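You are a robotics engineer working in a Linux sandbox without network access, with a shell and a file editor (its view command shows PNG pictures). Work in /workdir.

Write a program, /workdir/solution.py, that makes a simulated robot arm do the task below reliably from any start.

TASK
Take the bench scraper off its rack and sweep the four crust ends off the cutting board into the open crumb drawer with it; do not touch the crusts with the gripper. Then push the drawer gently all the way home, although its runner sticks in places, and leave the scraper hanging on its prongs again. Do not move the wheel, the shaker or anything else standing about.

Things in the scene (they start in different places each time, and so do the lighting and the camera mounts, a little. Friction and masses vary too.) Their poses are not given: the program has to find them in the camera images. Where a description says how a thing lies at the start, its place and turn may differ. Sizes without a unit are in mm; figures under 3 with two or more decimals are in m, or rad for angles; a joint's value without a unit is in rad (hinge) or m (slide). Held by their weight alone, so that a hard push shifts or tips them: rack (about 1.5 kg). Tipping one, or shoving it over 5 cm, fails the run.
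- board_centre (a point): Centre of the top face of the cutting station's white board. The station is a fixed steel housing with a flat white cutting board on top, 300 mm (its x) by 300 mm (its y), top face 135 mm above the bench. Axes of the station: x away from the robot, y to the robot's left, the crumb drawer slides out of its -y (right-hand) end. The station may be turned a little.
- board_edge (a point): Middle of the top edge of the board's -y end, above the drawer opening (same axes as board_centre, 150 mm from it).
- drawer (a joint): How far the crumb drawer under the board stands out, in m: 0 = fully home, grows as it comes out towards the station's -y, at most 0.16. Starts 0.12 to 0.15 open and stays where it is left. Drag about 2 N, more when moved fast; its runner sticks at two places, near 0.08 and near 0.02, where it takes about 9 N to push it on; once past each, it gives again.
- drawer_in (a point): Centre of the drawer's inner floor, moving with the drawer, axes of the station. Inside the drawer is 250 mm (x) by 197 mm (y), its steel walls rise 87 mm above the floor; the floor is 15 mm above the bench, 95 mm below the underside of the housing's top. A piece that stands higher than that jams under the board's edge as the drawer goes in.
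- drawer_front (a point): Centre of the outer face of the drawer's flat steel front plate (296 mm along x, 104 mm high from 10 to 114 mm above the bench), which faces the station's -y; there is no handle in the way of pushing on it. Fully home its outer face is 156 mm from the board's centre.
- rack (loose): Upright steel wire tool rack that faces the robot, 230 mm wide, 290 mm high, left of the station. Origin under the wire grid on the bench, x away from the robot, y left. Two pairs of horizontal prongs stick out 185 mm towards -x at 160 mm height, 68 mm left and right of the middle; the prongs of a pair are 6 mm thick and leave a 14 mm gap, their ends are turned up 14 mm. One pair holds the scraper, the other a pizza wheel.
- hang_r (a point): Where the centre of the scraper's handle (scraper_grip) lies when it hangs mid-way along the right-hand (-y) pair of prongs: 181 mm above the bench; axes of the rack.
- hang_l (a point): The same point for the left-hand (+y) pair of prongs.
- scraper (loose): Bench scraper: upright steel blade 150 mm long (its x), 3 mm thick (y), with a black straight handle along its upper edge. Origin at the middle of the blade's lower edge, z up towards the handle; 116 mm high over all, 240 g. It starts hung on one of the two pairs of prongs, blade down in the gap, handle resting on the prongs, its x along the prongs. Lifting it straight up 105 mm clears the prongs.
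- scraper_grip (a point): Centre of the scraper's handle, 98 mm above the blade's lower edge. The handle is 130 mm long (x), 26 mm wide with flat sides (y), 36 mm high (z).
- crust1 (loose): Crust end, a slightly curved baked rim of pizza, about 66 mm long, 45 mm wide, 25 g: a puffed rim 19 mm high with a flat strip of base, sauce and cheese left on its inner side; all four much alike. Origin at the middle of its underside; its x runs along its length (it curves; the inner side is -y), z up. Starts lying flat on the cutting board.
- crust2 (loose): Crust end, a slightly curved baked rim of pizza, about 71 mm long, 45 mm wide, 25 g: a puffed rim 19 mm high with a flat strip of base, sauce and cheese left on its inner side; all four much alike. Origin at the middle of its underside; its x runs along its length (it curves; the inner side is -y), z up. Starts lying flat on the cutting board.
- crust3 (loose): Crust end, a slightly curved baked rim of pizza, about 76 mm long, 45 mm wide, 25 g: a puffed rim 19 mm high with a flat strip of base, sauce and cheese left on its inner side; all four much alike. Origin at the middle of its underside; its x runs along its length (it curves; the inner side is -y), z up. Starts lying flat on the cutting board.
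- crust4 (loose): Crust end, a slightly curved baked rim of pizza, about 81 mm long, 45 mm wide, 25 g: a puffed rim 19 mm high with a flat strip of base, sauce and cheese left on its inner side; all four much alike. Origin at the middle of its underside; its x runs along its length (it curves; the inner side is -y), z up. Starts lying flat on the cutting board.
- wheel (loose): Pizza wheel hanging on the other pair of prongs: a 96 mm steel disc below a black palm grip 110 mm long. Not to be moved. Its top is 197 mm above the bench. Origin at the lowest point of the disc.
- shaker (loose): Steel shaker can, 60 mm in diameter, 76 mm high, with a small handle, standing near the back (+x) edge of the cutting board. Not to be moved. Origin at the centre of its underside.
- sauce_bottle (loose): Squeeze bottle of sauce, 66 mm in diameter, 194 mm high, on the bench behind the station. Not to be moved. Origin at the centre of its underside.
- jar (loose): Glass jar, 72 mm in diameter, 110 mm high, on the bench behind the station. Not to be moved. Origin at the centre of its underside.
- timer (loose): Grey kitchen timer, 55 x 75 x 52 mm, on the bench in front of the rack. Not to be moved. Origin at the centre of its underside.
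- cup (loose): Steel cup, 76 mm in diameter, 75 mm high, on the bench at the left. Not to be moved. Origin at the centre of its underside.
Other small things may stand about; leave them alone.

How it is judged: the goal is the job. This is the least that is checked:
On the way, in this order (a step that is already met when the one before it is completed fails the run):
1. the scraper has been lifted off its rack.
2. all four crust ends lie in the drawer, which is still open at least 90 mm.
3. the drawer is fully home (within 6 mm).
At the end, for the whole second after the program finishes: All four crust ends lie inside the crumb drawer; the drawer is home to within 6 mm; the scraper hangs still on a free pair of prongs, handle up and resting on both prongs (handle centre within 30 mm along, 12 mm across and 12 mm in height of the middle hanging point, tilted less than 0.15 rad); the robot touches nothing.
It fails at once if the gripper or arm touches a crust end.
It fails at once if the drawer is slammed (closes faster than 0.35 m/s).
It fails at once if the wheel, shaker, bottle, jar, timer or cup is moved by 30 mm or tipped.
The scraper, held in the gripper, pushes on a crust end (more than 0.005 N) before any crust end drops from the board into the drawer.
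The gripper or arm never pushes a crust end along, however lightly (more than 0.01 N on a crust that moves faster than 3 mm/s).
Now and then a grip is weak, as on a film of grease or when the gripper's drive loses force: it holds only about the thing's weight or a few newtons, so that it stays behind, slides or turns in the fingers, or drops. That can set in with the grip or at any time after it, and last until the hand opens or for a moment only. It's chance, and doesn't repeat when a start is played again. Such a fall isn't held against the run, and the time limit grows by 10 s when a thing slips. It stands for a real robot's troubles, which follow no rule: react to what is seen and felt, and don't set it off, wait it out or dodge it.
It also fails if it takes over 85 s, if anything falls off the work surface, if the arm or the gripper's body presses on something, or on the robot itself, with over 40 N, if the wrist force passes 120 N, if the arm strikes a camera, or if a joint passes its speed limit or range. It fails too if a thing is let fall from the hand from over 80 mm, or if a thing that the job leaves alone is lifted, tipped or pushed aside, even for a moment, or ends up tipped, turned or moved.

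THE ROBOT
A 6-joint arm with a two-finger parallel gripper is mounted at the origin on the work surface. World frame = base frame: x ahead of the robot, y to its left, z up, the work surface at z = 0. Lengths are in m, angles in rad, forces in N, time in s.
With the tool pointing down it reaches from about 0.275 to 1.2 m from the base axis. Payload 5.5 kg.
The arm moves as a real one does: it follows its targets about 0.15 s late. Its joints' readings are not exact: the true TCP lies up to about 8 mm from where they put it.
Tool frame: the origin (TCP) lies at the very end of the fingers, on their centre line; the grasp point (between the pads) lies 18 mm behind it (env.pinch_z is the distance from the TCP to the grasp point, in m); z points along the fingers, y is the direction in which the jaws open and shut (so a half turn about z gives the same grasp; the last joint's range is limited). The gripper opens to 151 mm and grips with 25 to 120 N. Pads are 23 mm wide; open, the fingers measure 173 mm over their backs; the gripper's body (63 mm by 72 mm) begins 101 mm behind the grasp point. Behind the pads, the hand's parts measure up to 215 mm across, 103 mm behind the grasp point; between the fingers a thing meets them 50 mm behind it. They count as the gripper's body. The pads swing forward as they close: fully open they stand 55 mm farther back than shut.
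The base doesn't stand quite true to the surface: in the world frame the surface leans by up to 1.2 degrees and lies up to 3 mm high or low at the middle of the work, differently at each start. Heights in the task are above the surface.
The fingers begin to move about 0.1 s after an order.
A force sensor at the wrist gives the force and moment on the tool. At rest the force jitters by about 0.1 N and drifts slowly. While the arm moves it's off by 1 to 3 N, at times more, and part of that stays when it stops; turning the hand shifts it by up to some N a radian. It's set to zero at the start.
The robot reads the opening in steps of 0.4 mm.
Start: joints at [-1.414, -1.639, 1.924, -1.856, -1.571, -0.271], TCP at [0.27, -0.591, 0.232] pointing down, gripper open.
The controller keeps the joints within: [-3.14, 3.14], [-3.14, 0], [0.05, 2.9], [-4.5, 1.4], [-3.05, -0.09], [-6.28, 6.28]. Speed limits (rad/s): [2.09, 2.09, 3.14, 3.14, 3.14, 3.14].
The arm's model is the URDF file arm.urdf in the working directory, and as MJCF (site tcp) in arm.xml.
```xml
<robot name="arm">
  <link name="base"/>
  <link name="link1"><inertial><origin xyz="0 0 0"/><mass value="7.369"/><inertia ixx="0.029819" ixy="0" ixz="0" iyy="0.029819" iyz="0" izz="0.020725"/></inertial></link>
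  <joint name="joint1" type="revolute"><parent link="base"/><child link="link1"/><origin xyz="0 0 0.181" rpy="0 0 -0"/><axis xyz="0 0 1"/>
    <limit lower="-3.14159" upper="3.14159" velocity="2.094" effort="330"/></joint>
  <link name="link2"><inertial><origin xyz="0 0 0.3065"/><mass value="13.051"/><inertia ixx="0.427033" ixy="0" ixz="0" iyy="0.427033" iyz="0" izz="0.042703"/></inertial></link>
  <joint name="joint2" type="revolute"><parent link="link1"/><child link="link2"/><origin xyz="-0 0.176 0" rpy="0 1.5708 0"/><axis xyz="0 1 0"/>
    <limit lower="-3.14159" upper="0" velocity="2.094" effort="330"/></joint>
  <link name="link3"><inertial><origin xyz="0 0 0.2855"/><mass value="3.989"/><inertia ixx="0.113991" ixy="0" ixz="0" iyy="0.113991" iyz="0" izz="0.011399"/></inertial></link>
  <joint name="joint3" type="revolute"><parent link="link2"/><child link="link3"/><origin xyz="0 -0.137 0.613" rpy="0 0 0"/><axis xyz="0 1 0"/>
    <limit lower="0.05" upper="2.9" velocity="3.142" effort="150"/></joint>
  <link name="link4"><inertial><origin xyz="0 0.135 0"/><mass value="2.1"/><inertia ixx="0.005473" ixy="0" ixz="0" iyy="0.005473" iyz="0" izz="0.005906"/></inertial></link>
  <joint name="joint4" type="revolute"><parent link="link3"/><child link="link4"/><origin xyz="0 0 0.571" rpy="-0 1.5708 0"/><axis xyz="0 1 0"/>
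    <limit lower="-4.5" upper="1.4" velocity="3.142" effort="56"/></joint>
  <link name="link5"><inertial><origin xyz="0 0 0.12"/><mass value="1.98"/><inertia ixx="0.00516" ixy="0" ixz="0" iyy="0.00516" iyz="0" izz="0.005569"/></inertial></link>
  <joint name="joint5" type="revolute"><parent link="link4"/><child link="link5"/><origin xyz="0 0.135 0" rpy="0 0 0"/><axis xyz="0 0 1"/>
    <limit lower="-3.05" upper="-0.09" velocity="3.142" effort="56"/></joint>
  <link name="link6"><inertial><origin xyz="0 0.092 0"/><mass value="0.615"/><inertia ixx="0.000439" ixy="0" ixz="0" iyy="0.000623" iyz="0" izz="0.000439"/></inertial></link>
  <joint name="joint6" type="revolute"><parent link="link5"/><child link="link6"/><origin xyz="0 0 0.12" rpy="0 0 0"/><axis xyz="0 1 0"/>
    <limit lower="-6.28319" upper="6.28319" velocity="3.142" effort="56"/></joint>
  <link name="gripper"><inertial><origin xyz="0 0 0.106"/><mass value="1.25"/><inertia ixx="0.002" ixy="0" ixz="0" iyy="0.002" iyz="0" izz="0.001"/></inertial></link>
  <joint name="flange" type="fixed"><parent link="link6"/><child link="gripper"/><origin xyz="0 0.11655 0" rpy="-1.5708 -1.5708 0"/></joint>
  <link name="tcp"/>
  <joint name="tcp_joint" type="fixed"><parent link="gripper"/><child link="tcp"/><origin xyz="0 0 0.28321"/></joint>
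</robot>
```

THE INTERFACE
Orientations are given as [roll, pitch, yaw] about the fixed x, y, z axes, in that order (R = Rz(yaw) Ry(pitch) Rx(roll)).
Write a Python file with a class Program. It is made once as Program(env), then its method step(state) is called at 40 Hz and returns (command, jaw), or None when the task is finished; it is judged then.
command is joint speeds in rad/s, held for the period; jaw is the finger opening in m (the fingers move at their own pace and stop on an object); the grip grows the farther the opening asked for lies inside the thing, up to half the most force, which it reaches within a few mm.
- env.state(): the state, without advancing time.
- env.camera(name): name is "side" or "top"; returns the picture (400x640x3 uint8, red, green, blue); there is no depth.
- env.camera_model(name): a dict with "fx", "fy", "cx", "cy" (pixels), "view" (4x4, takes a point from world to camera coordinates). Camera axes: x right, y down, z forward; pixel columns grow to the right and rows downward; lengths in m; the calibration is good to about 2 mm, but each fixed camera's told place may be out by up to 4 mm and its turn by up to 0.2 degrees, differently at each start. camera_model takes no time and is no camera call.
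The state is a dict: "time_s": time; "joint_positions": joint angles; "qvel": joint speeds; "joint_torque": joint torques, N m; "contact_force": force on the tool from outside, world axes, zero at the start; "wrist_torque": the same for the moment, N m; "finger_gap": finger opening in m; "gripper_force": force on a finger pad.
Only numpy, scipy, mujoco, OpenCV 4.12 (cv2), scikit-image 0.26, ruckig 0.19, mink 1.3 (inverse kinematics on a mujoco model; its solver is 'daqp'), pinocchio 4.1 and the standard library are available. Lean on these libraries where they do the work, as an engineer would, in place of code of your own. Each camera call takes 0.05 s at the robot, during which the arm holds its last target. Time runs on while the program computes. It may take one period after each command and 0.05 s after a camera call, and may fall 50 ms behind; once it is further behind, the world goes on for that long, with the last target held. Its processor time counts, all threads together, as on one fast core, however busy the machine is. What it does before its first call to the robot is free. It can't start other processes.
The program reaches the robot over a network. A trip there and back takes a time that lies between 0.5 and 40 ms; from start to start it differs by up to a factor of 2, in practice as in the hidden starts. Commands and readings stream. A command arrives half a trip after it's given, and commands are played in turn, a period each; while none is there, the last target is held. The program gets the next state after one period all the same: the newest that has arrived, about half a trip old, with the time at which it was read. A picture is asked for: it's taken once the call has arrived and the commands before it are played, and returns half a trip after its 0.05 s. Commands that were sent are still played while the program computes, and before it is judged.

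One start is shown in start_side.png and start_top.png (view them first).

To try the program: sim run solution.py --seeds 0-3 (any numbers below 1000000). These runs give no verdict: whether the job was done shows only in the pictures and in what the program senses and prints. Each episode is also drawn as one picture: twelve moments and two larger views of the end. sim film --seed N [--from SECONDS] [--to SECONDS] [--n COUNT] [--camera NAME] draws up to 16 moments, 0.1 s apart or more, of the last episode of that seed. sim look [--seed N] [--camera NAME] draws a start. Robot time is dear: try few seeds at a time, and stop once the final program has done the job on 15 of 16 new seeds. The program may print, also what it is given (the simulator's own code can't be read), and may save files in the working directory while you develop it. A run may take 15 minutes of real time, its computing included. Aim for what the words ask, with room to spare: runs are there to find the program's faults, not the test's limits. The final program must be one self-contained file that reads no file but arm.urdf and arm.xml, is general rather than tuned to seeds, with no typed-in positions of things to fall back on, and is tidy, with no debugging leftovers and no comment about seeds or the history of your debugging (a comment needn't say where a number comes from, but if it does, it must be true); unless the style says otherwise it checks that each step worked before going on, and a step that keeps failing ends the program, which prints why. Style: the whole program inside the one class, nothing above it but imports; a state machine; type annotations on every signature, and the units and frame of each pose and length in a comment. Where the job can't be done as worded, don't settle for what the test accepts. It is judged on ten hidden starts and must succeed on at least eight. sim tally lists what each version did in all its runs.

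View /workdir/start_side.png

View /workdir/start_top.png

```bash
cd /workdir; ls -la; cat arm.xml; sim --help; nproc; python -V
```

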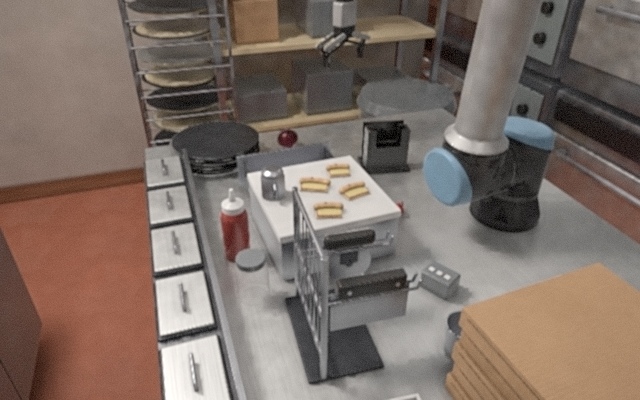

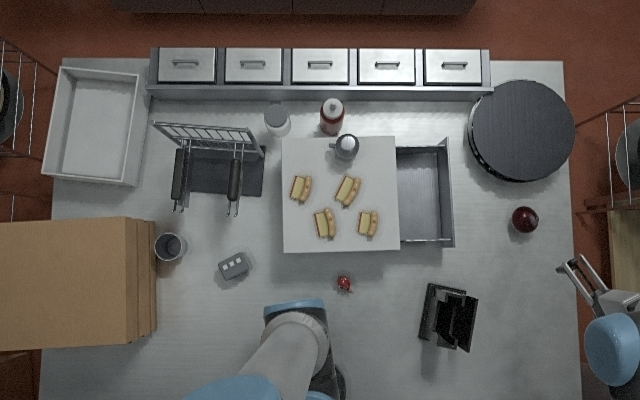

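```text
total 752
drwxr-xr-x  3 agent agent   4096 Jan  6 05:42 .
drwxr-xr-x 23 root  root    4096 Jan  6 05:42 ..
-rw-r--r--  1 agent agent   2863 Jan  1  1970 arm.urdf
-rw-r--r--  1 agent agent   1917 Jan  1  1970 arm.xml
drwxr-xr-x  2 agent agent   4096 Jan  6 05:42 pics
-rw-r--r--  1 agent agent 389388 Jan  1  1970 start_side.png
-rw-r--r--  1 agent agent 355328 Jan  1  1970 start_top.png
<mujoco model="arm">
  <compiler angle="radian" eulerseq="XYZ"/>
  <worldbody>
    <body name="link1" pos="0 0 0.181" euler="0 0 -0">
      <joint name="joint1" axis="0 0 1" range="-3.14159 3.14159" armature="7.42"/>
      <inertial pos="0 0 0" mass="7.369" fullinertia="0.029819 0.029819 0.020725 0 0 0"/>
      <body name="link2" pos="-0 0.176 0" euler="0 1.5708 0">
        <joint name="joint2" axis="0 1 0" range="-3.14159 0" armature="7.43"/>
        <inertial pos="0 0 0.3065" mass="13.051" fullinertia="0.427033 0.427033 0.042703 0 0 0"/>
        <body name="link3" pos="0 -0.137 0.613" euler="0 0 0">
          <joint name="joint3" axis="0 1 0" range="0.05 2.9" armature="2.79"/>
          <inertial pos="0 0 0.2855" mass="3.989" fullinertia="0.113991 0.113991 0.011399 0 0 0"/>
          <body name="link4" pos="0 0 0.571" euler="-0 1.5708 0">
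            <joint name="joint4" axis="0 1 0" range="-4.5 1.4" armature="0.85"/>
            <inertial pos="0 0.135 0" mass="2.1" fullinertia="0.005473 0.005473 0.005906 0 0 0"/>
            <body name="link5" pos="0 0.135 0" euler="0 0 0">
              <joint name="joint5" axis="0 0 1" range="-3.05 -0.09" armature="0.842"/>
              <inertial pos="0 0 0.12" mass="1.98" fullinertia="0.00516 0.00516 0.005569 0 0 0"/>
              <body name="link6" pos="0 0 0.12" euler="0 0 0">
                <joint name="joint6" axis="0 1 0" range="-6.28319 6.28319" armature="0.833"/>
                <inertial pos="0 0.092 0" mass="0.615" fullinertia="0.000439 0.000623 0.000439 0 0 0"/>
                <body name="gripper" pos="0 0.11655 0" euler="-1.5708 -1.5708 0">
                  <inertial pos="0 0 0.106" mass="1.25" diaginertia="0.002 0.002 0.001"/>
                  <site name="tcp" pos="0 0 0.28321"/>
                </body>
              </body>
            </body>
          </body>
        </body>
      </body>
    </body>
  </worldbody>
</mujoco>usage: sim [-h] {run,look,film,tally} ...

positional arguments:
  {run,look,film,tally}

options:
  -h, --help            show this help message and exit
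4
Python 3.13.15
```

```bash
cd /workdir; sim run --help; sim look --help; sim film --help; sim tally; for s in 0 1 2 3; do sim look --seed $s; done; ls pics
```

```text
usage: sim run [-h] [--seeds SEEDS] [--film] program

positional arguments:
  program

options:
  -h, --help     show this help message and exit
  --seeds SEEDS
  --film
usage: sim look [-h] [--seed SEED] [--camera CAMERA]

options:
  -h, --help       show this help message and exit
  --seed SEED
  --camera CAMERA
usage: sim film [-h] [--seed SEED] [--from START] [--to STOP] [--n N]
                [--camera CAMERA]

options:
  -h, --help       show this help message and exit
  --seed SEED
  --from START
  --to STOP
  --n N
  --camera CAMERA
no runs yet
picture: /workdir/pics/look_1.png
picture: /workdir/pics/look_2.png
picture: /workdir/pics/look_3.png
picture: /workdir/pics/look_4.png
look_1.png
look_2.png
look_3.png
look_4.png
```

View /workdir/pics/look_1.png

View /workdir/pics/look_2.png

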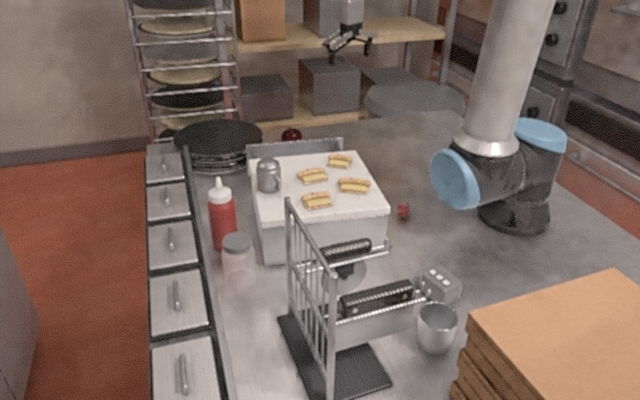

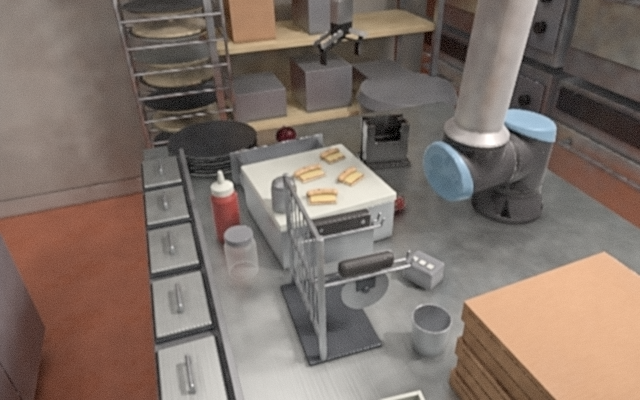

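```bash
cd /workdir; mkdir -p dev data; cat > dev/cap.py <<'E'
import numpy as np, pickle, time, os
class Program:
    def __init__(self, env):
        self.env=env
        d={}
        for c in ("top","side"):
            d[c]=[env.camera(c) for _ in range(4)]
            d[c+"_m"]=env.camera_model(c)
        d["s"]=env.state()
        print(d["top_m"],d["side_m"],d["s"],env.pinch_z)
        n=len([f for f in os.listdir("/workdir/data") if f.startswith("cap")])
        pickle.dump(d,open(f"/workdir/data/cap_{time.time_ns()}.pkl","wb"))
    def step(self,s): return None
E
time sim run dev/cap.py --seeds 0-1; ls data
```

```text
seed 0: ran (1.76 s)
  peaks (forces smoothed over 0.04 s; joint_speed as a share of its limit): {'wrist_N': 0.05, 'joint_speed': 0.0}
  printed:
    {'fx': 447.835414927982, 'fy': 447.835414927982, 'cx': 318.43464473441315, 'cy': 199.2559629503842, 'view': array([[-0.00590833, -0.99994188, -0.00901774, -0.02348413],
           [-0.9909124 ,  0.00706633, -0.13432306,  0.55031337],
           [ 0.13437897,  0.00814216, -0.99089656,  1.1962604 ],
           [ 0.        ,  0.        ,  0.        ,  1.        ]])} {'fx': 484.634238330307, 'fy': 484.634238330307, 'cx': 322.4218719309327, 'cy': 202.20664861918343, 'view': array([[-0.95132367,  0.30751004,  0.02051478,  0.52013403],
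           [ 0.15135867,  0.52415772, -0.83806279,  0.04018517],
           [-0.26846571, -0.79416387, -0.54518796,  1.33664235],
           [ 0.        ,  0.        ,  0.        ,  1.        ]])} {'time_s': 0.4583, 'joint_positions': array([-1.41400593, -1.63869779,  1.92419781, -1.85630353, -1.57080164,
           -0.27099651]), 'qvel': array([ 0.00018243, -0.00035009,  0.00017575,  0.00012761,  0.00052059,
            0.0007169 ]), 'joint_torque': array([ -0.47009682, -39.54912169, -47.26032431,  -4.55196897,
             0.08081364,   0.05413159]), 'contact_force': array([ 0.01667309, -0.07877732,  0.01835583]), 'wrist_torque': array([-0.00248328,  0.00052046,  0.00389819]), 'gripper_force': 0.0, 'finger_gap': 0.150876} 0.018
seed 1: ran (1.74 s)
  peaks (forces smoothed over 0.04 s; joint_speed as a share of its limit): {'wrist_N': 0.04, 'joint_speed': 0.0}
  printed:
    {'fx': 447.835414927982, 'fy': 447.835414927982, 'cx': 318.43464473441315, 'cy': 199.2559629503842, 'view': array([[-2.00874983e-02, -9.99797874e-01, -8.38740337e-04,
            -2.95862032e-03],
           [-9.91690150e-01,  2.00312104e-02, -1.27080275e-01,
             5.50021960e-01],
           [ 1.27071390e-01, -1.72095429e-03, -9.91892081e-01,
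             1.22155603e+00],
           [ 0.00000000e+00,  0.00000000e+00,  0.00000000e+00,
             1.00000000e+00]])} {'fx': 484.634238330307, 'fy': 484.634238330307, 'cx': 322.4218719309327, 'cy': 202.20664861918343, 'view': array([[-0.94293552,  0.33295083, -0.00404348,  0.51219487],
           [ 0.18261378,  0.50694193, -0.84241444,  0.01388185],
           [-0.27843277, -0.79508089, -0.53881496,  1.36055263],
           [ 0.        ,  0.        ,  0.        ,  1.        ]])} {'time_s': 0.4417, 'joint_positions': array([-1.41399783, -1.63869788,  1.92420053, -1.85630173, -1.57079988,
           -0.27100141]), 'qvel': array([ 6.39159389e-04,  2.52958846e-04, -4.94872019e-04, -5.64959246e-05,
           -7.17687961e-04, -1.11295045e-03]), 'joint_torque': array([  0.57449607, -40.40772416, -47.16332313,  -4.50712649,
             0.05529269,  -0.19626112]), 'contact_force': array([-0.03792233, -0.06359007, -0.03112109]), 'wrist_torque': array([ 0.00448295,  0.00058639, -0.0037699 ]), 'gripper_force': 0.0, 'finger_gap': 0.150876} 0.018
2 run
cap_1799214217491759841.pkl
cap_1799214218447997106.pkl

real	0m6.726s
user	0m0.032s
sys	0m0.004s
```

```bash
cd /workdir; sed -i '/print(/d' dev/cap.py; sim run dev/cap.py --seeds 2-15 | tail -3; i=0; for f in $(ls data/cap_1*); do mv $f data/s$i.pkl; i=$((i+1)); done; ls data
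cat > dev/m.py <<'E'
import pickle,numpy as np,cv2
def load(i):
    d=pickle.load(open(f"/workdir/data/s{i}.pkl","rb"))
    return d
def avg(d,c): return np.mean(d[c],0).astype(np.uint8)
def save(n,im): cv2.imwrite(f"/workdir/pics/{n}.png",im[...,::-1])
def grid(l,n): return np.vstack([np.hstack(l[i:i+n]) for i in range(0,len(l),n)])
E
cd dev; python -c "
from m import *
save('a',grid([avg(load(i),'top')[50:330,100:580] for i in range(16)],4))
save('b',grid([avg(load(i),'side')[100:400,130:530] for i in range(16)],4))
save('c',cv2.resize(avg(load(0),'top')[80:300,130:490],None,fx=4,fy=4,interpolation=cv2.INTER_CUBIC))
save('d',cv2.resize(avg(load(0),'side')[120:400,190:490],None,fx=4,fy=4,interpolation=cv2.INTER_CUBIC))
for i in range(16):
  d=load(i)
  print([ (np.linalg.inv(d[c+'_m']['view'])[:3,3].round(3),round(d[c+'_m']['fx'],1)) for c in ('top','side')])
"
```

View /workdir/pics/a.png

View /workdir/pics/b.png

View /workdir/pics/c.png

View /workdir/pics/d.png

```text
seed 15: ran (1.75 s)
  peaks (forces smoothed over 0.04 s; joint_speed as a share of its limit): {'wrist_N': 0.03, 'joint_speed': 0.0}
14 run
s0.pkl
s1.pkl
s10.pkl
s11.pkl
s12.pkl
s13.pkl
s14.pkl
s15.pkl
s2.pkl
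s3.pkl
s4.pkl
s5.pkl
s6.pkl
s7.pkl
s8.pkl
s9.pkl
[(array([ 0.384, -0.037,  1.259]), 447.8), (array([0.848, 0.881, 0.752]), 484.6)]
[(array([ 0.39 , -0.012,  1.282]), 447.8), (array([0.859, 0.904, 0.747]), 484.6)]
[(array([ 0.374, -0.013,  1.281]), 447.8), (array([0.84 , 0.895, 0.788]), 484.6)]
[(array([ 0.366, -0.02 ,  1.278]), 447.8), (array([0.812, 0.906, 0.748]), 484.6)]
[(array([ 0.378, -0.023,  1.27 ]), 447.8), (array([0.831, 0.887, 0.772]), 484.6)]
[(array([ 0.385, -0.022,  1.288]), 447.8), (array([0.872, 0.88 , 0.764]), 484.6)]
[(array([ 0.354, -0.042,  1.262]), 447.8), (array([0.822, 0.871, 0.777]), 484.6)]
[(array([ 0.424, -0.032,  1.275]), 447.8), (array([0.859, 0.885, 0.752]), 484.6)]
[(array([ 4.090e-01, -1.000e-03,  1.274e+00]), 447.8), (array([0.868, 0.893, 0.772]), 484.6)]
[(array([ 0.394, -0.005,  1.284]), 447.8), (array([0.871, 0.91 , 0.751]), 484.6)]
[(array([ 0.422, -0.031,  1.292]), 447.8), (array([0.875, 0.9  , 0.781]), 484.6)]
[(array([ 0.366, -0.012,  1.285]), 447.8), (array([0.847, 0.892, 0.773]), 484.6)]
[(array([0.372, 0.006, 1.271]), 447.8), (array([0.821, 0.914, 0.766]), 484.6)]
[(array([ 0.417, -0.023,  1.286]), 447.8), (array([0.843, 0.891, 0.769]), 484.6)]
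[(array([ 0.37 , -0.028,  1.28 ]), 447.8), (array([0.839, 0.887, 0.781]), 484.6)]
[(array([ 0.388, -0.005,  1.274]), 447.8), (array([0.832, 0.891, 0.753]), 484.6)]
```

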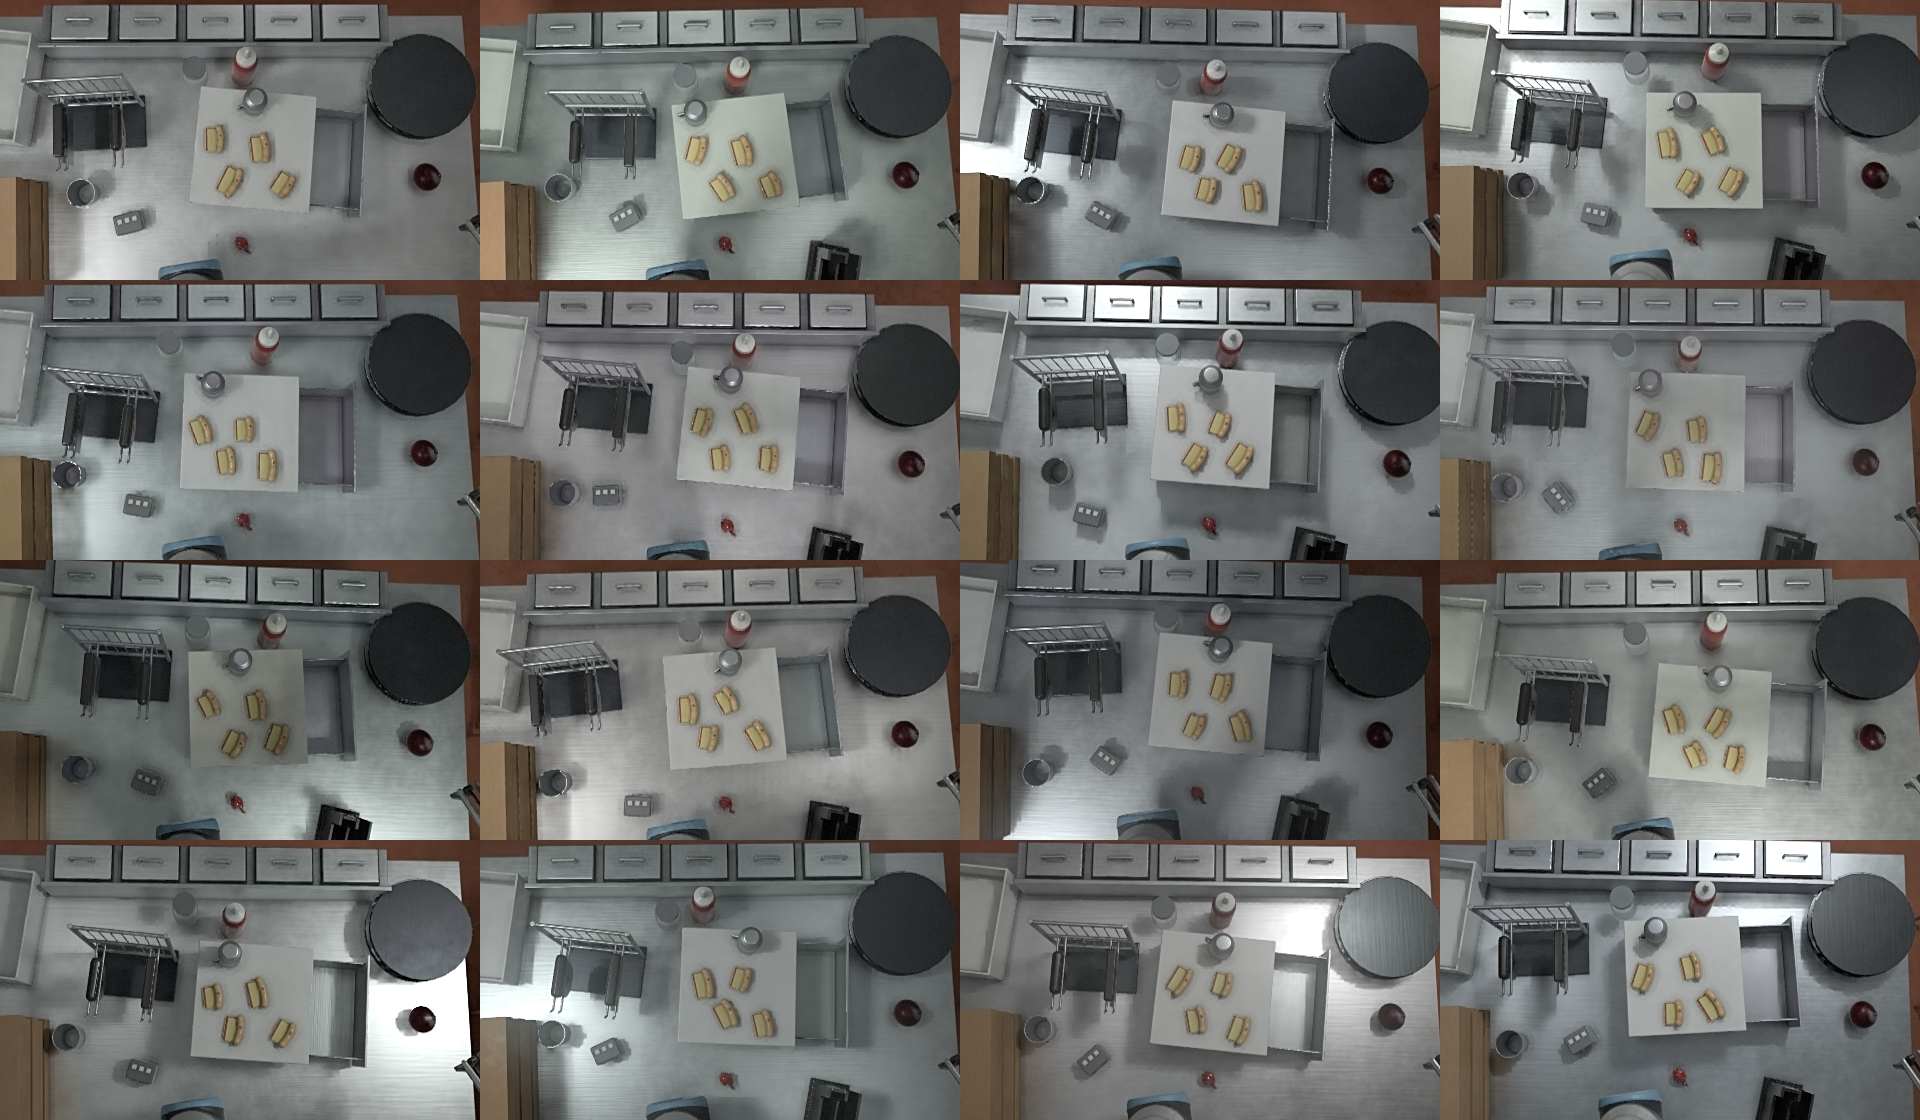

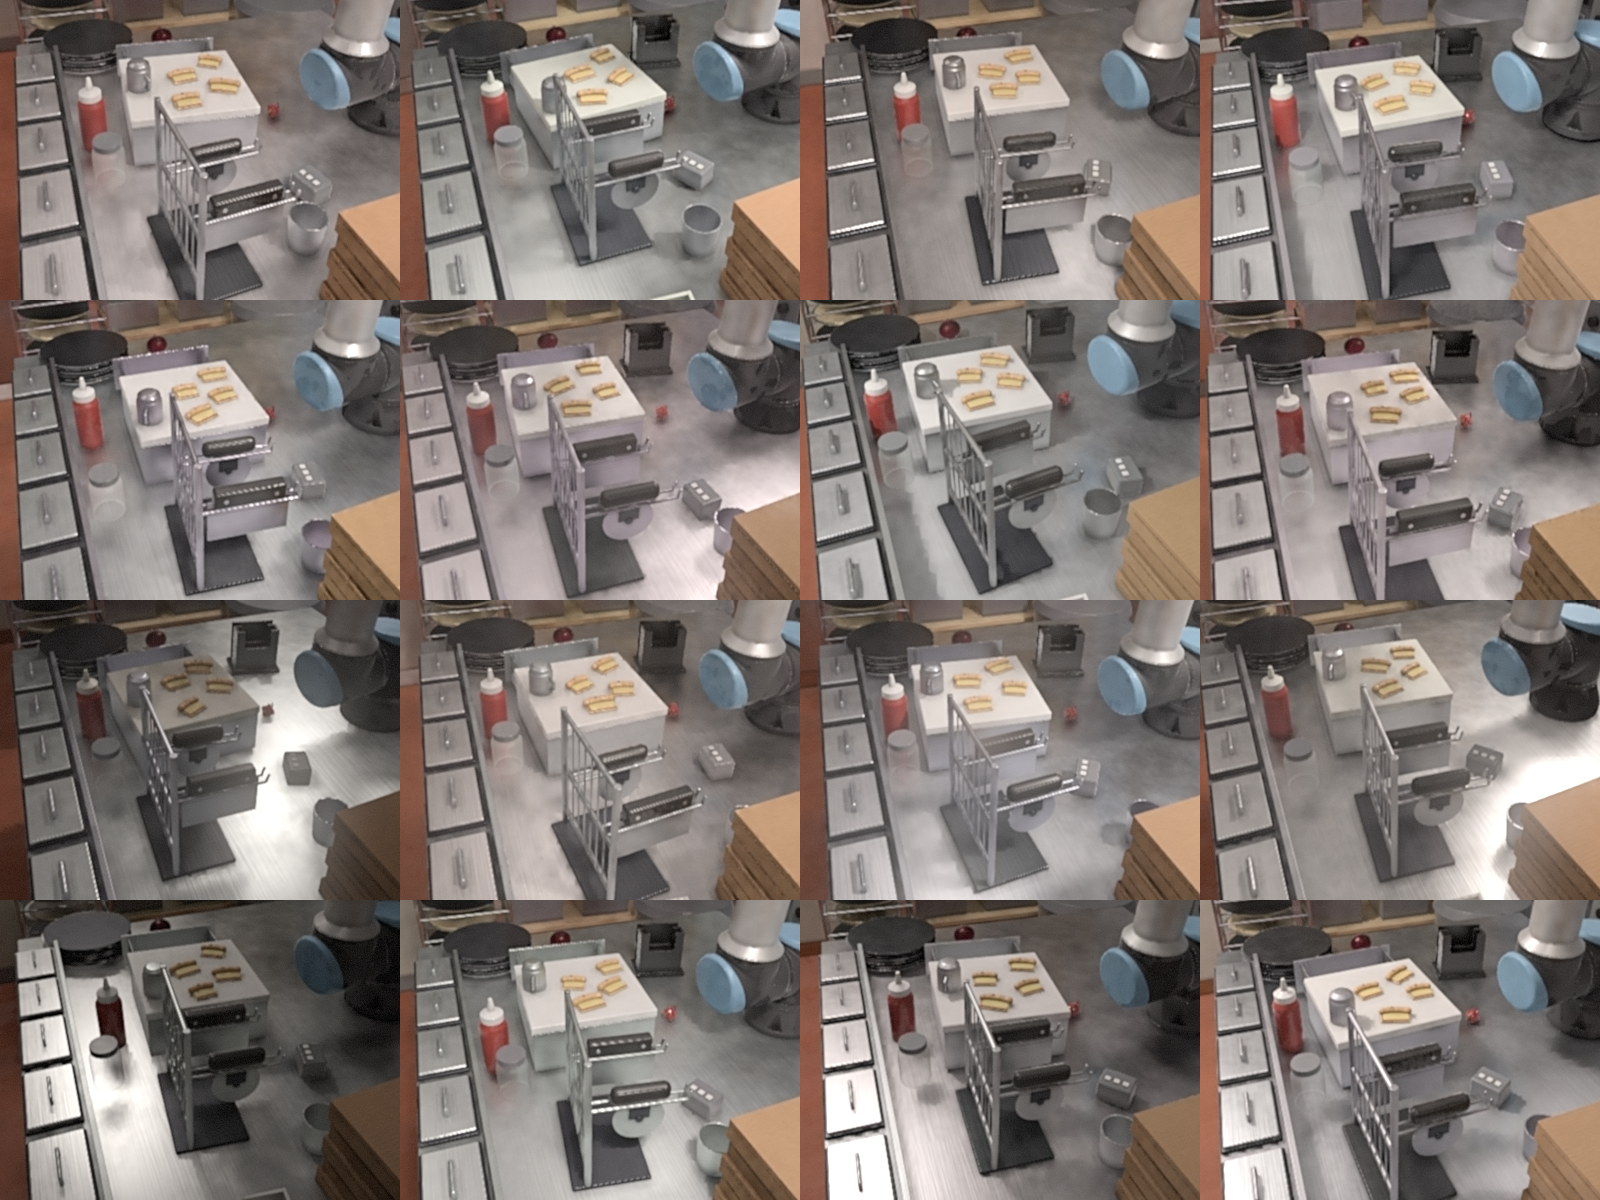

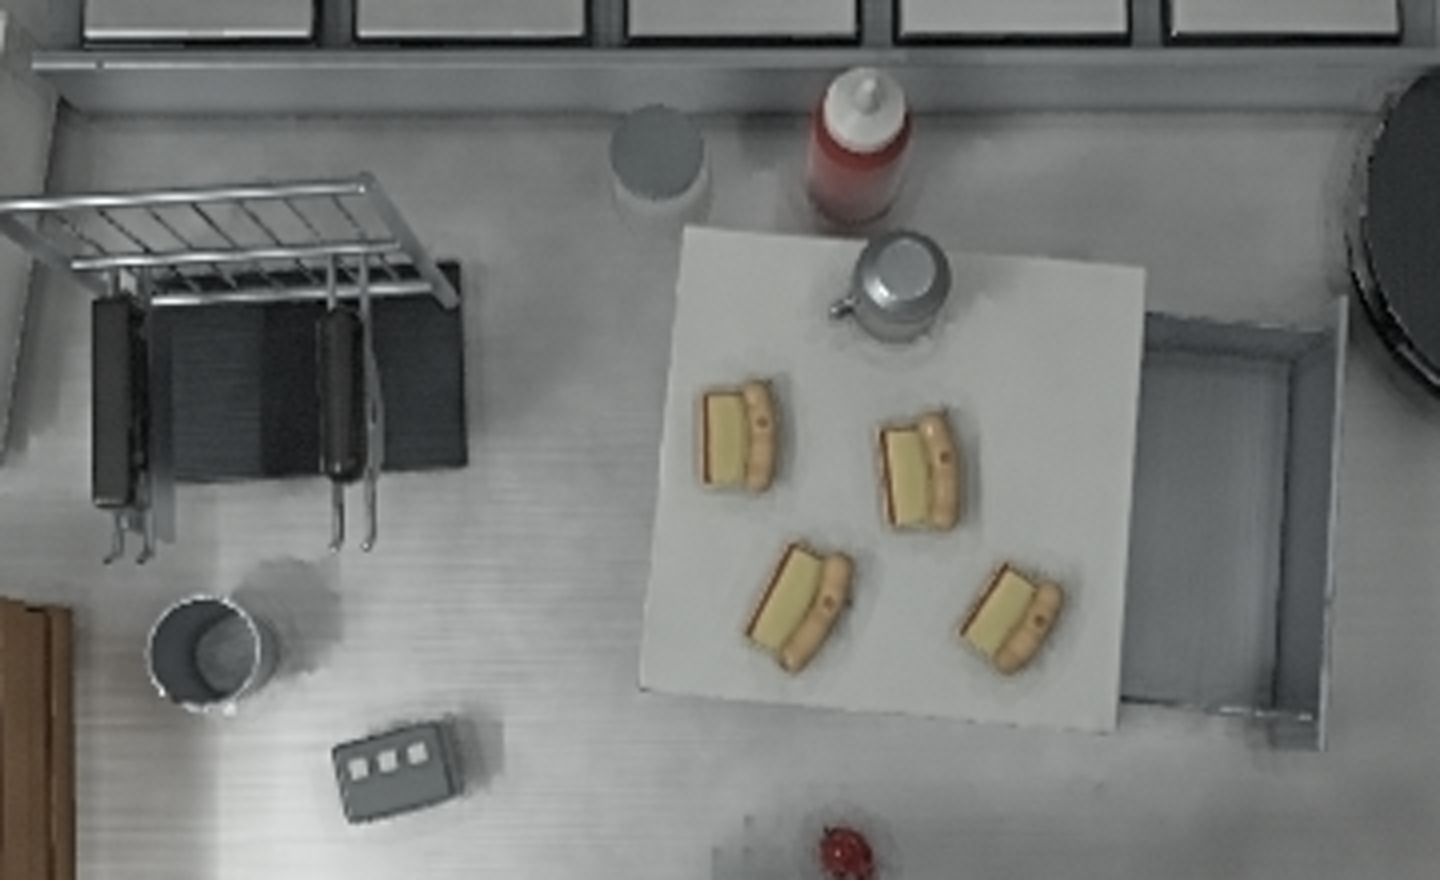

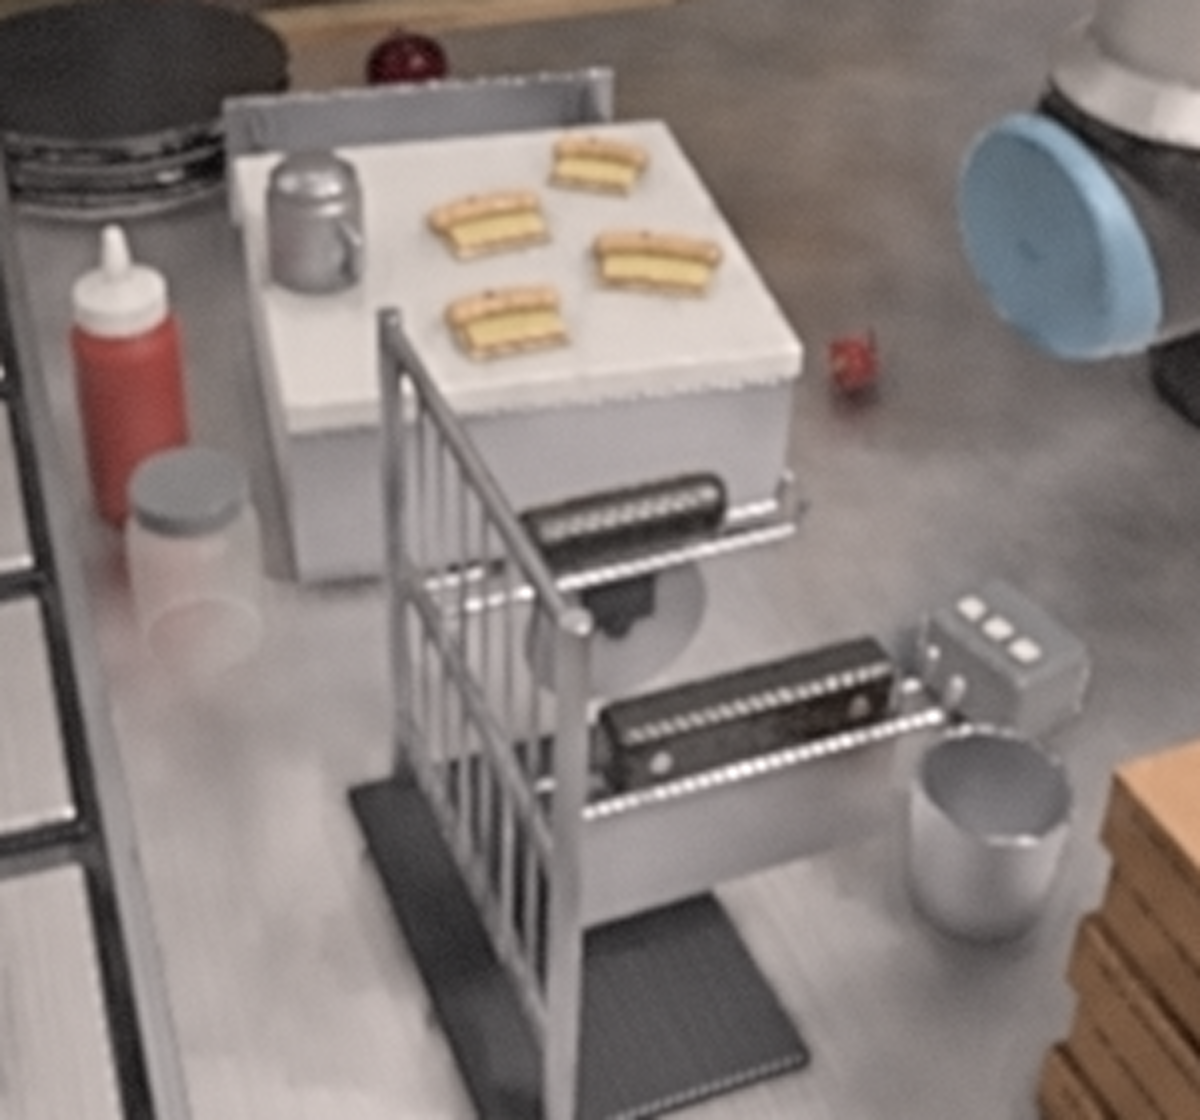

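```bash
cd /workdir/dev; cat >> m.py <<'E'
def proj(m,P):
    P=np.asarray(P,float); c=P@m['view'][:3,:3].T+m['view'][:3,3]
    return np.stack([m['fx']*c[...,0]/c[...,2]+m['cx'],m['fy']*c[...,1]/c[...,2]+m['cy']],-1)
def ray(m,uv):
    T=np.linalg.inv(m['view']); d=T[:3,:3]@[(uv[0]-m['cx'])/m['fx'],(uv[1]-m['cy'])/m['fy'],1]; return T[:3,3],d
def back(m,uv,z):
    o,d=ray(m,uv); return o+d*(z-o[2])/d[2]
def tri(d,a,b):
    o1,d1=ray(d['top_m'],a);o2,d2=ray(d['side_m'],b)
    t=np.linalg.lstsq(np.c_[d1,-d2],o2-o1,rcond=None)[0]
    return ((o1+t[0]*d1+o2+t[1]*d2)/2).round(4),np.linalg.norm(o1+t[0]*d1-o2-t[1]*d2).round(4)
E
python -c "
from m import *
d=load(0)
T=lambda u,v:((u+.5)/4-.5+130,(v+.5)/4-.5+80)
S=lambda u,v:((u+.5)/4-.5+190,(v+.5)/4-.5+120)
print('top r',tri(d,T(367,180),S(390,318)))
print('top l',tri(d,T(-5,207),S(577,622)))
print('base br',tri(d,T(461,262),S(350,792)))
print('base fl',back(d['side_m'],S(806,1055),.006))
print('base fr',back(d['top_m'],T(467,465),.006))
print('base br',back(d['top_m'],T(461,262),.006))
print('tip',tri(d,T(367,548),S(788,478)))
print('board',tri(d,T(641,688),S(800,347)),tri(d,T(1116,730),S(661,121)),tri(d,T(685,227),S(290,412)))
print('handle',tri(d,T(95,503),S(893,662)),tri(d,T(93,298),S(620,742)))
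print('front',tri(d,T(1324,750),S(610,70)),tri(d,T(1344,298),S(224,100)))
l=[]
for i in (1,5,8,12):
  d=load(i)
  l.append(cv2.resize(avg(d,'top')[110:240,130:290],None,fx=6,fy=6,interpolation=cv2.INTER_CUBIC))
save('a',grid(l,2))
l=[]
for i in (1,5,8,12):
  d=load(i)
  l.append(cv2.resize(avg(d,'side')[170:400,250:440],None,fx=4,fy=4,interpolation=cv2.INTER_CUBIC))
save('b',grid(l,2))
"
```

View /workdir/pics/a.png

View /workdir/pics/b.png

```text
top r (array([0.6814, 0.1869, 0.2951]), np.float64(0.0062))
top l (array([0.6677, 0.3952, 0.2937]), np.float64(0.0074))
base br (array([0.7083, 0.1845, 0.0094]), np.float64(0.0077))
base fl [0.54534578 0.39708044 0.006     ]
base fr [0.56546869 0.17711942 0.006     ]
base br [0.7129216  0.18375839 0.006     ]
tip (array([0.4884, 0.2079, 0.1807]), np.float64(0.0033))
board (array([0.4036, 0.0449, 0.1377]), np.float64(0.0042)) (array([ 0.3757, -0.2496,  0.1353]), np.float64(0.0048)) (array([0.6981, 0.0178, 0.1328]), np.float64(0.0073))
handle (array([0.5142, 0.3645, 0.2063]), np.float64(0.0027)) (array([0.6379, 0.3724, 0.2044]), np.float64(0.0055))
front (array([ 0.3629, -0.3855,  0.1107]), np.float64(0.0034)) (array([ 0.6551, -0.4127,  0.1111]), np.float64(0.0029))
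```

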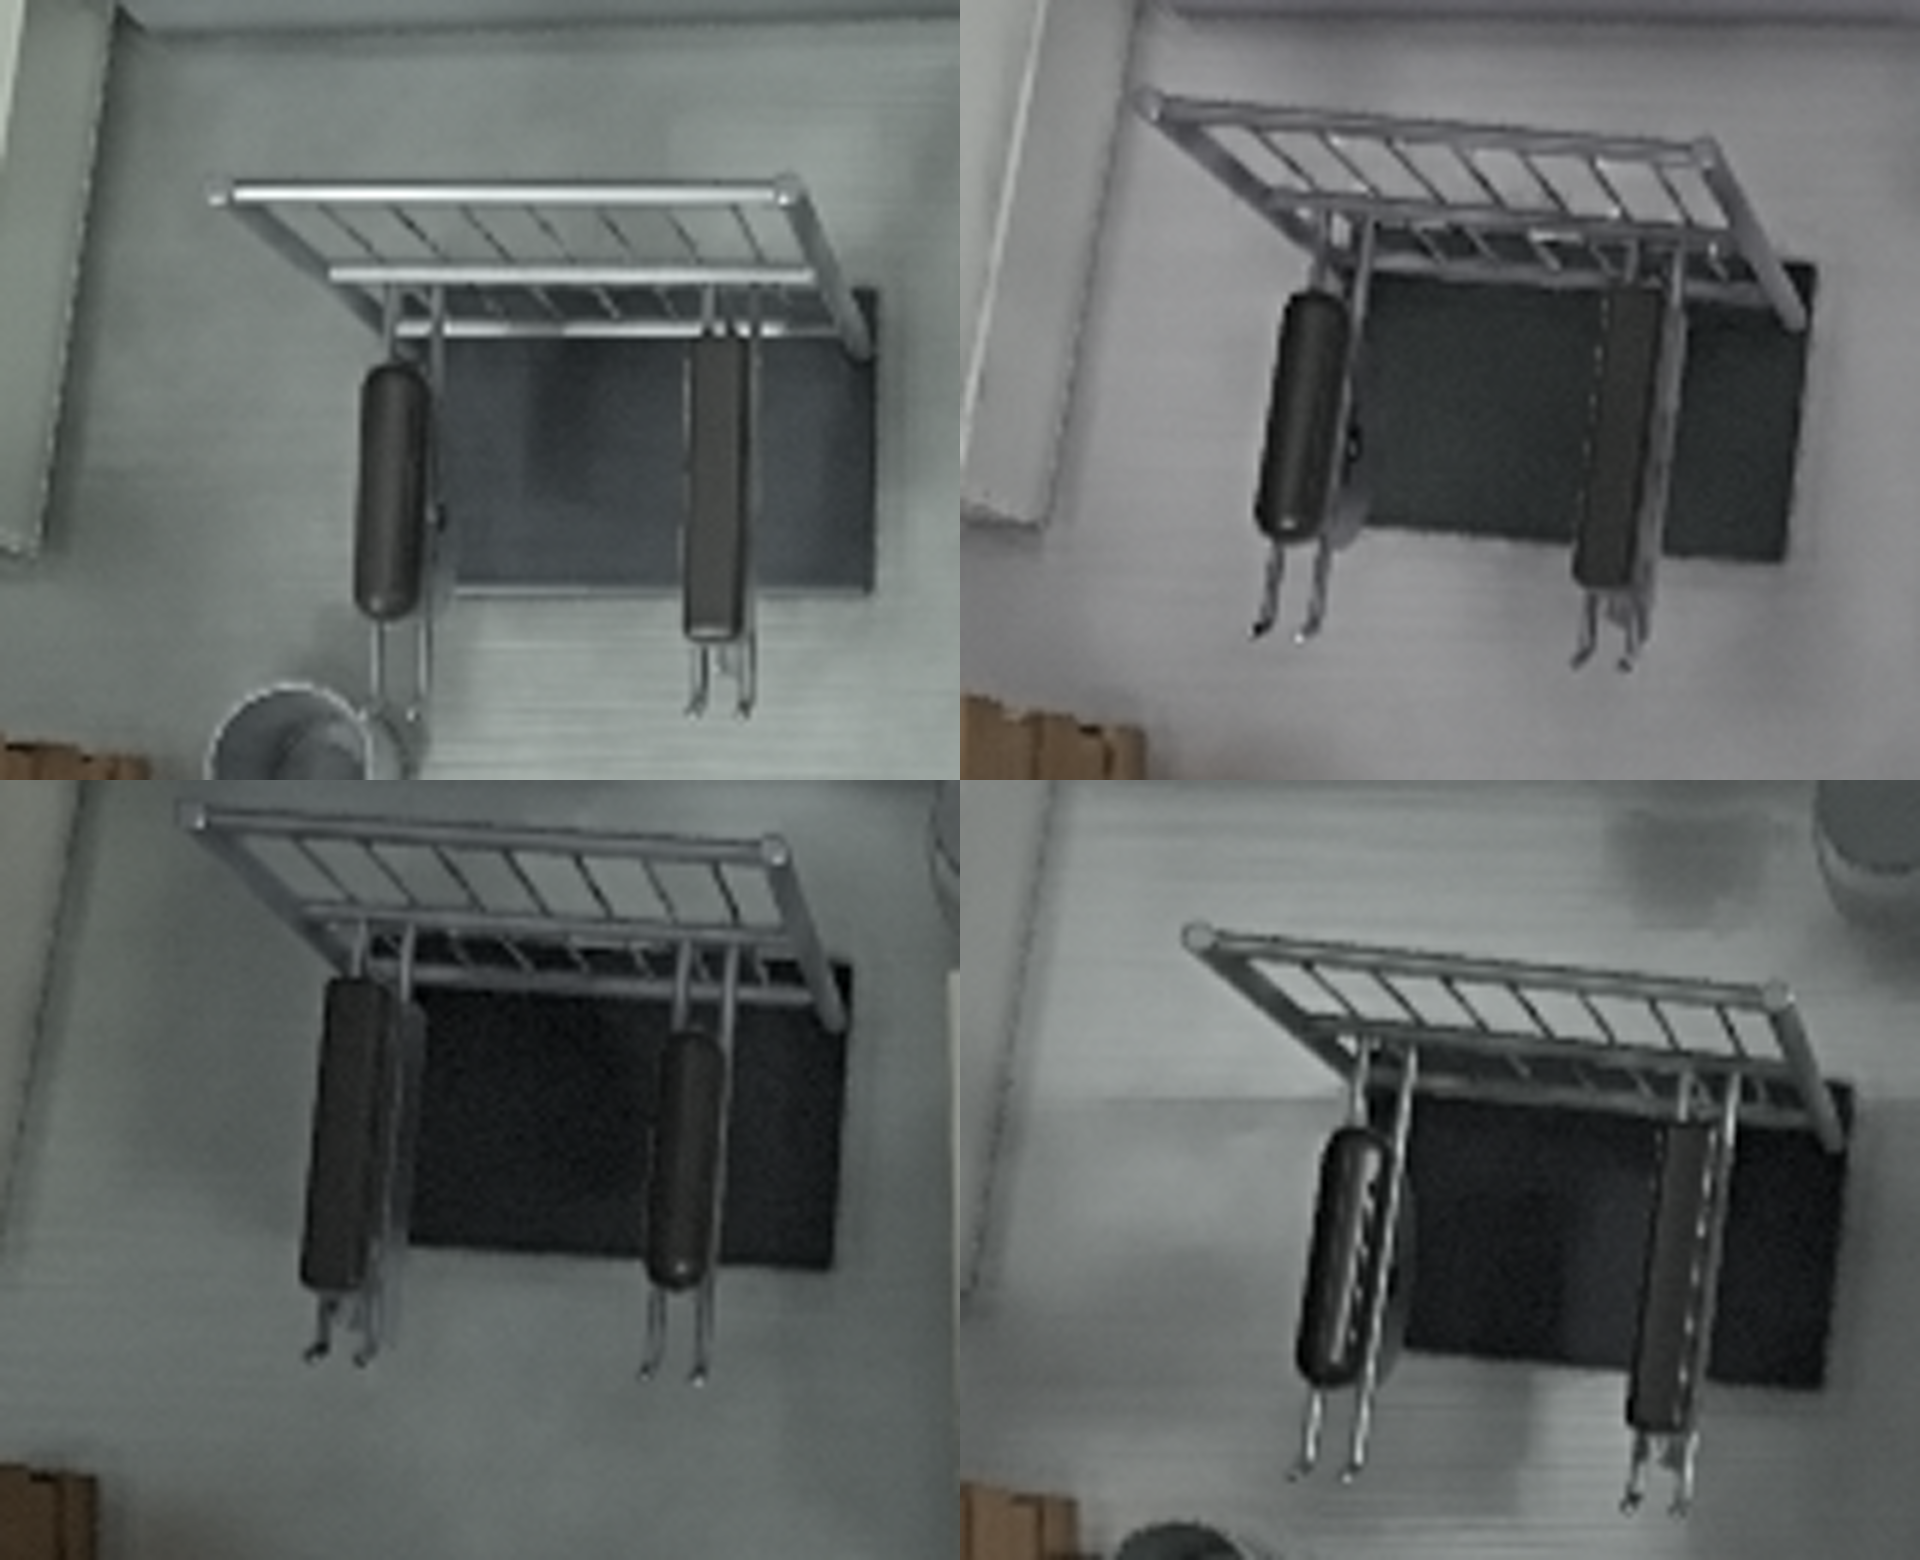

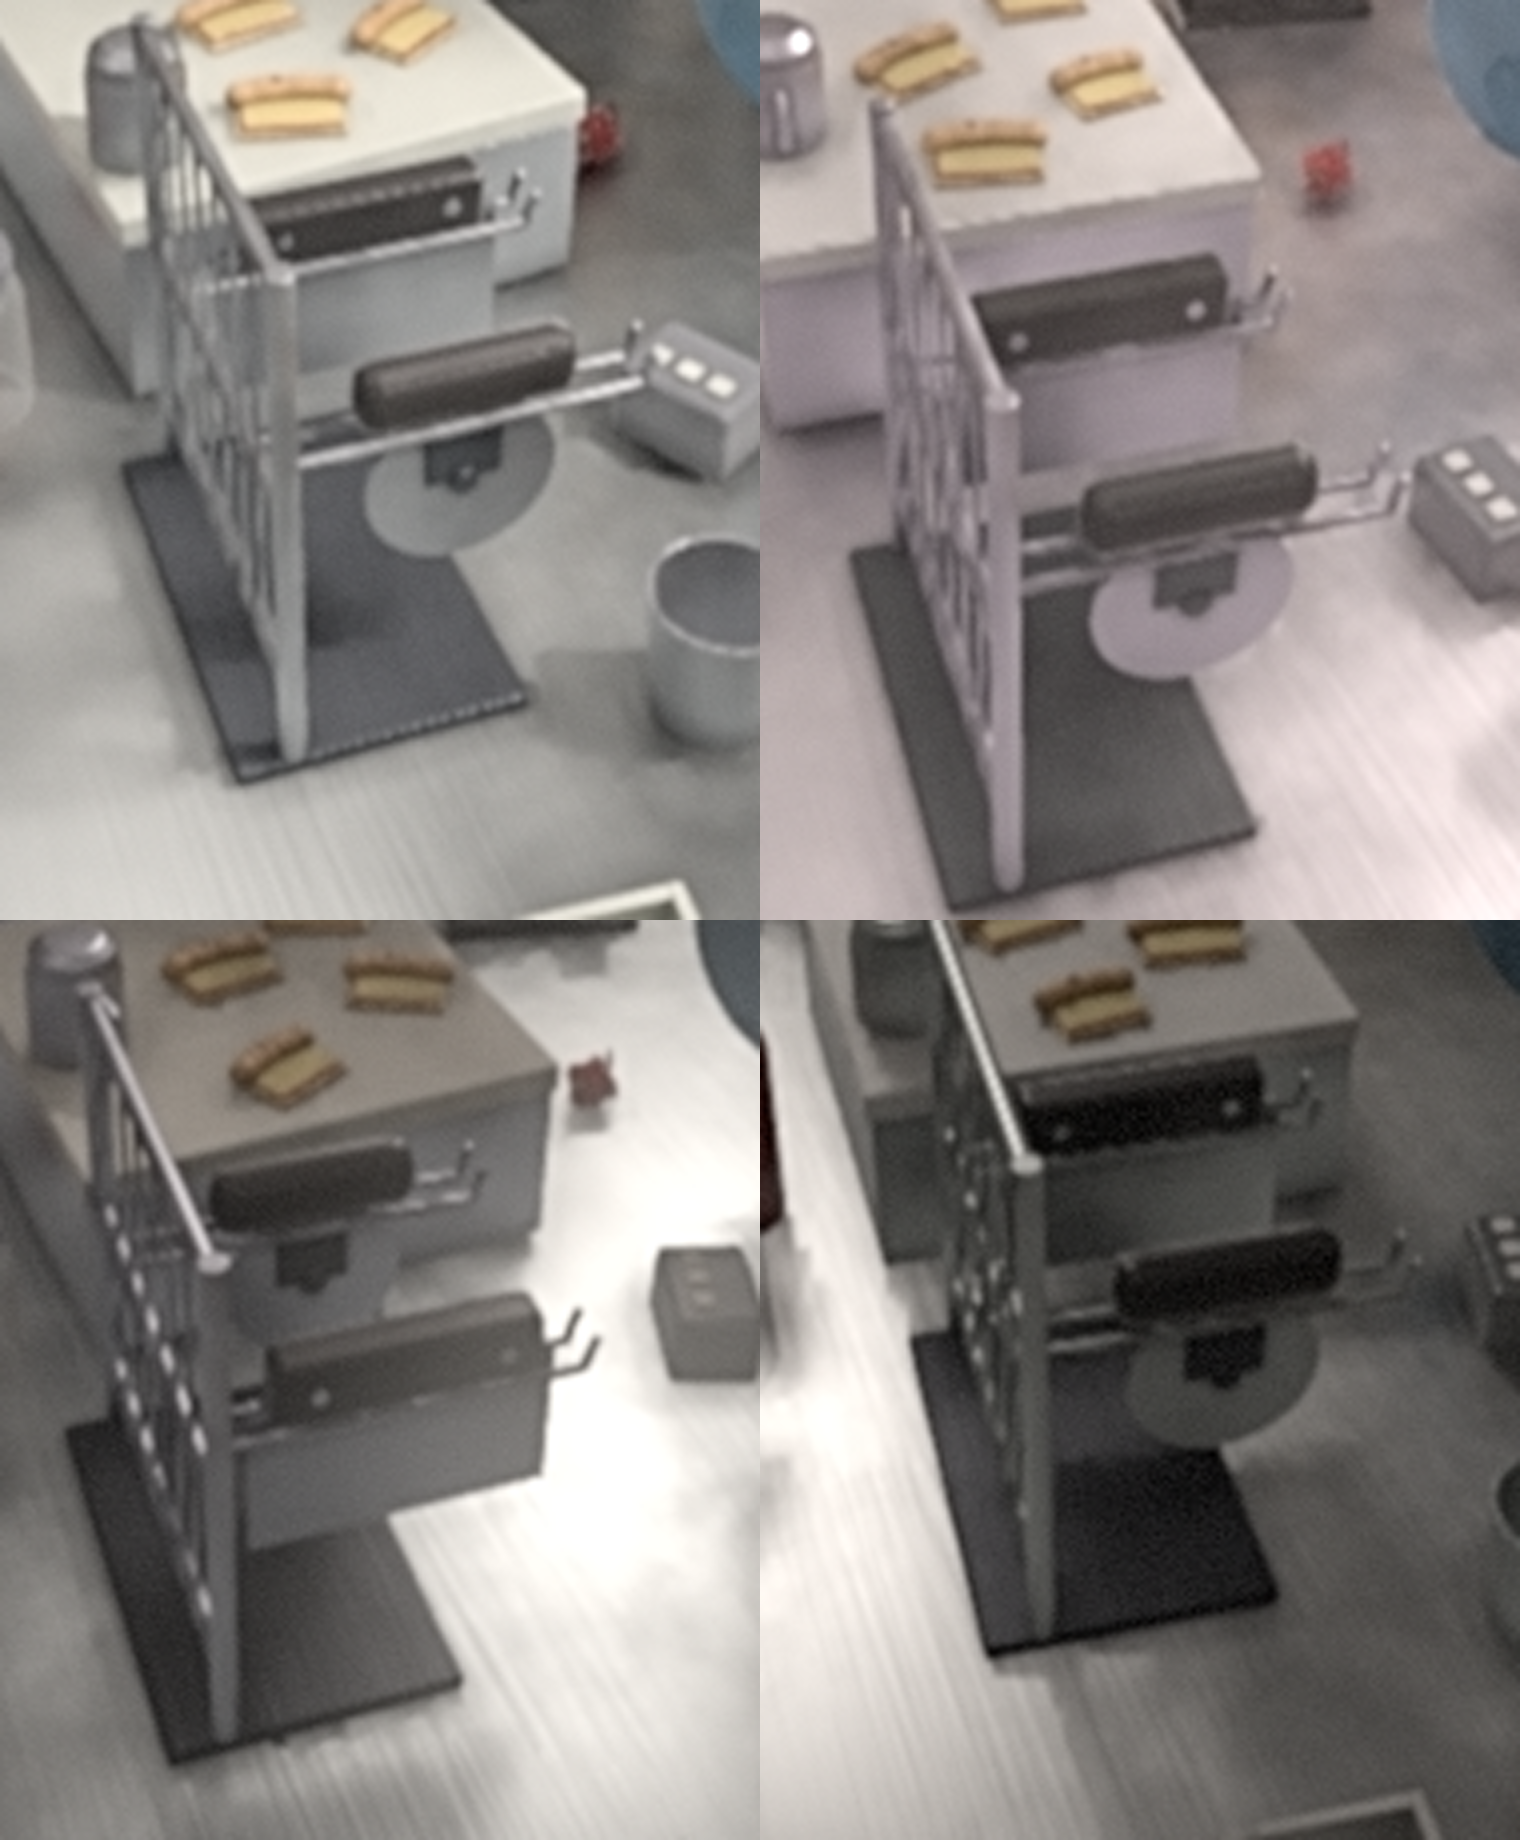

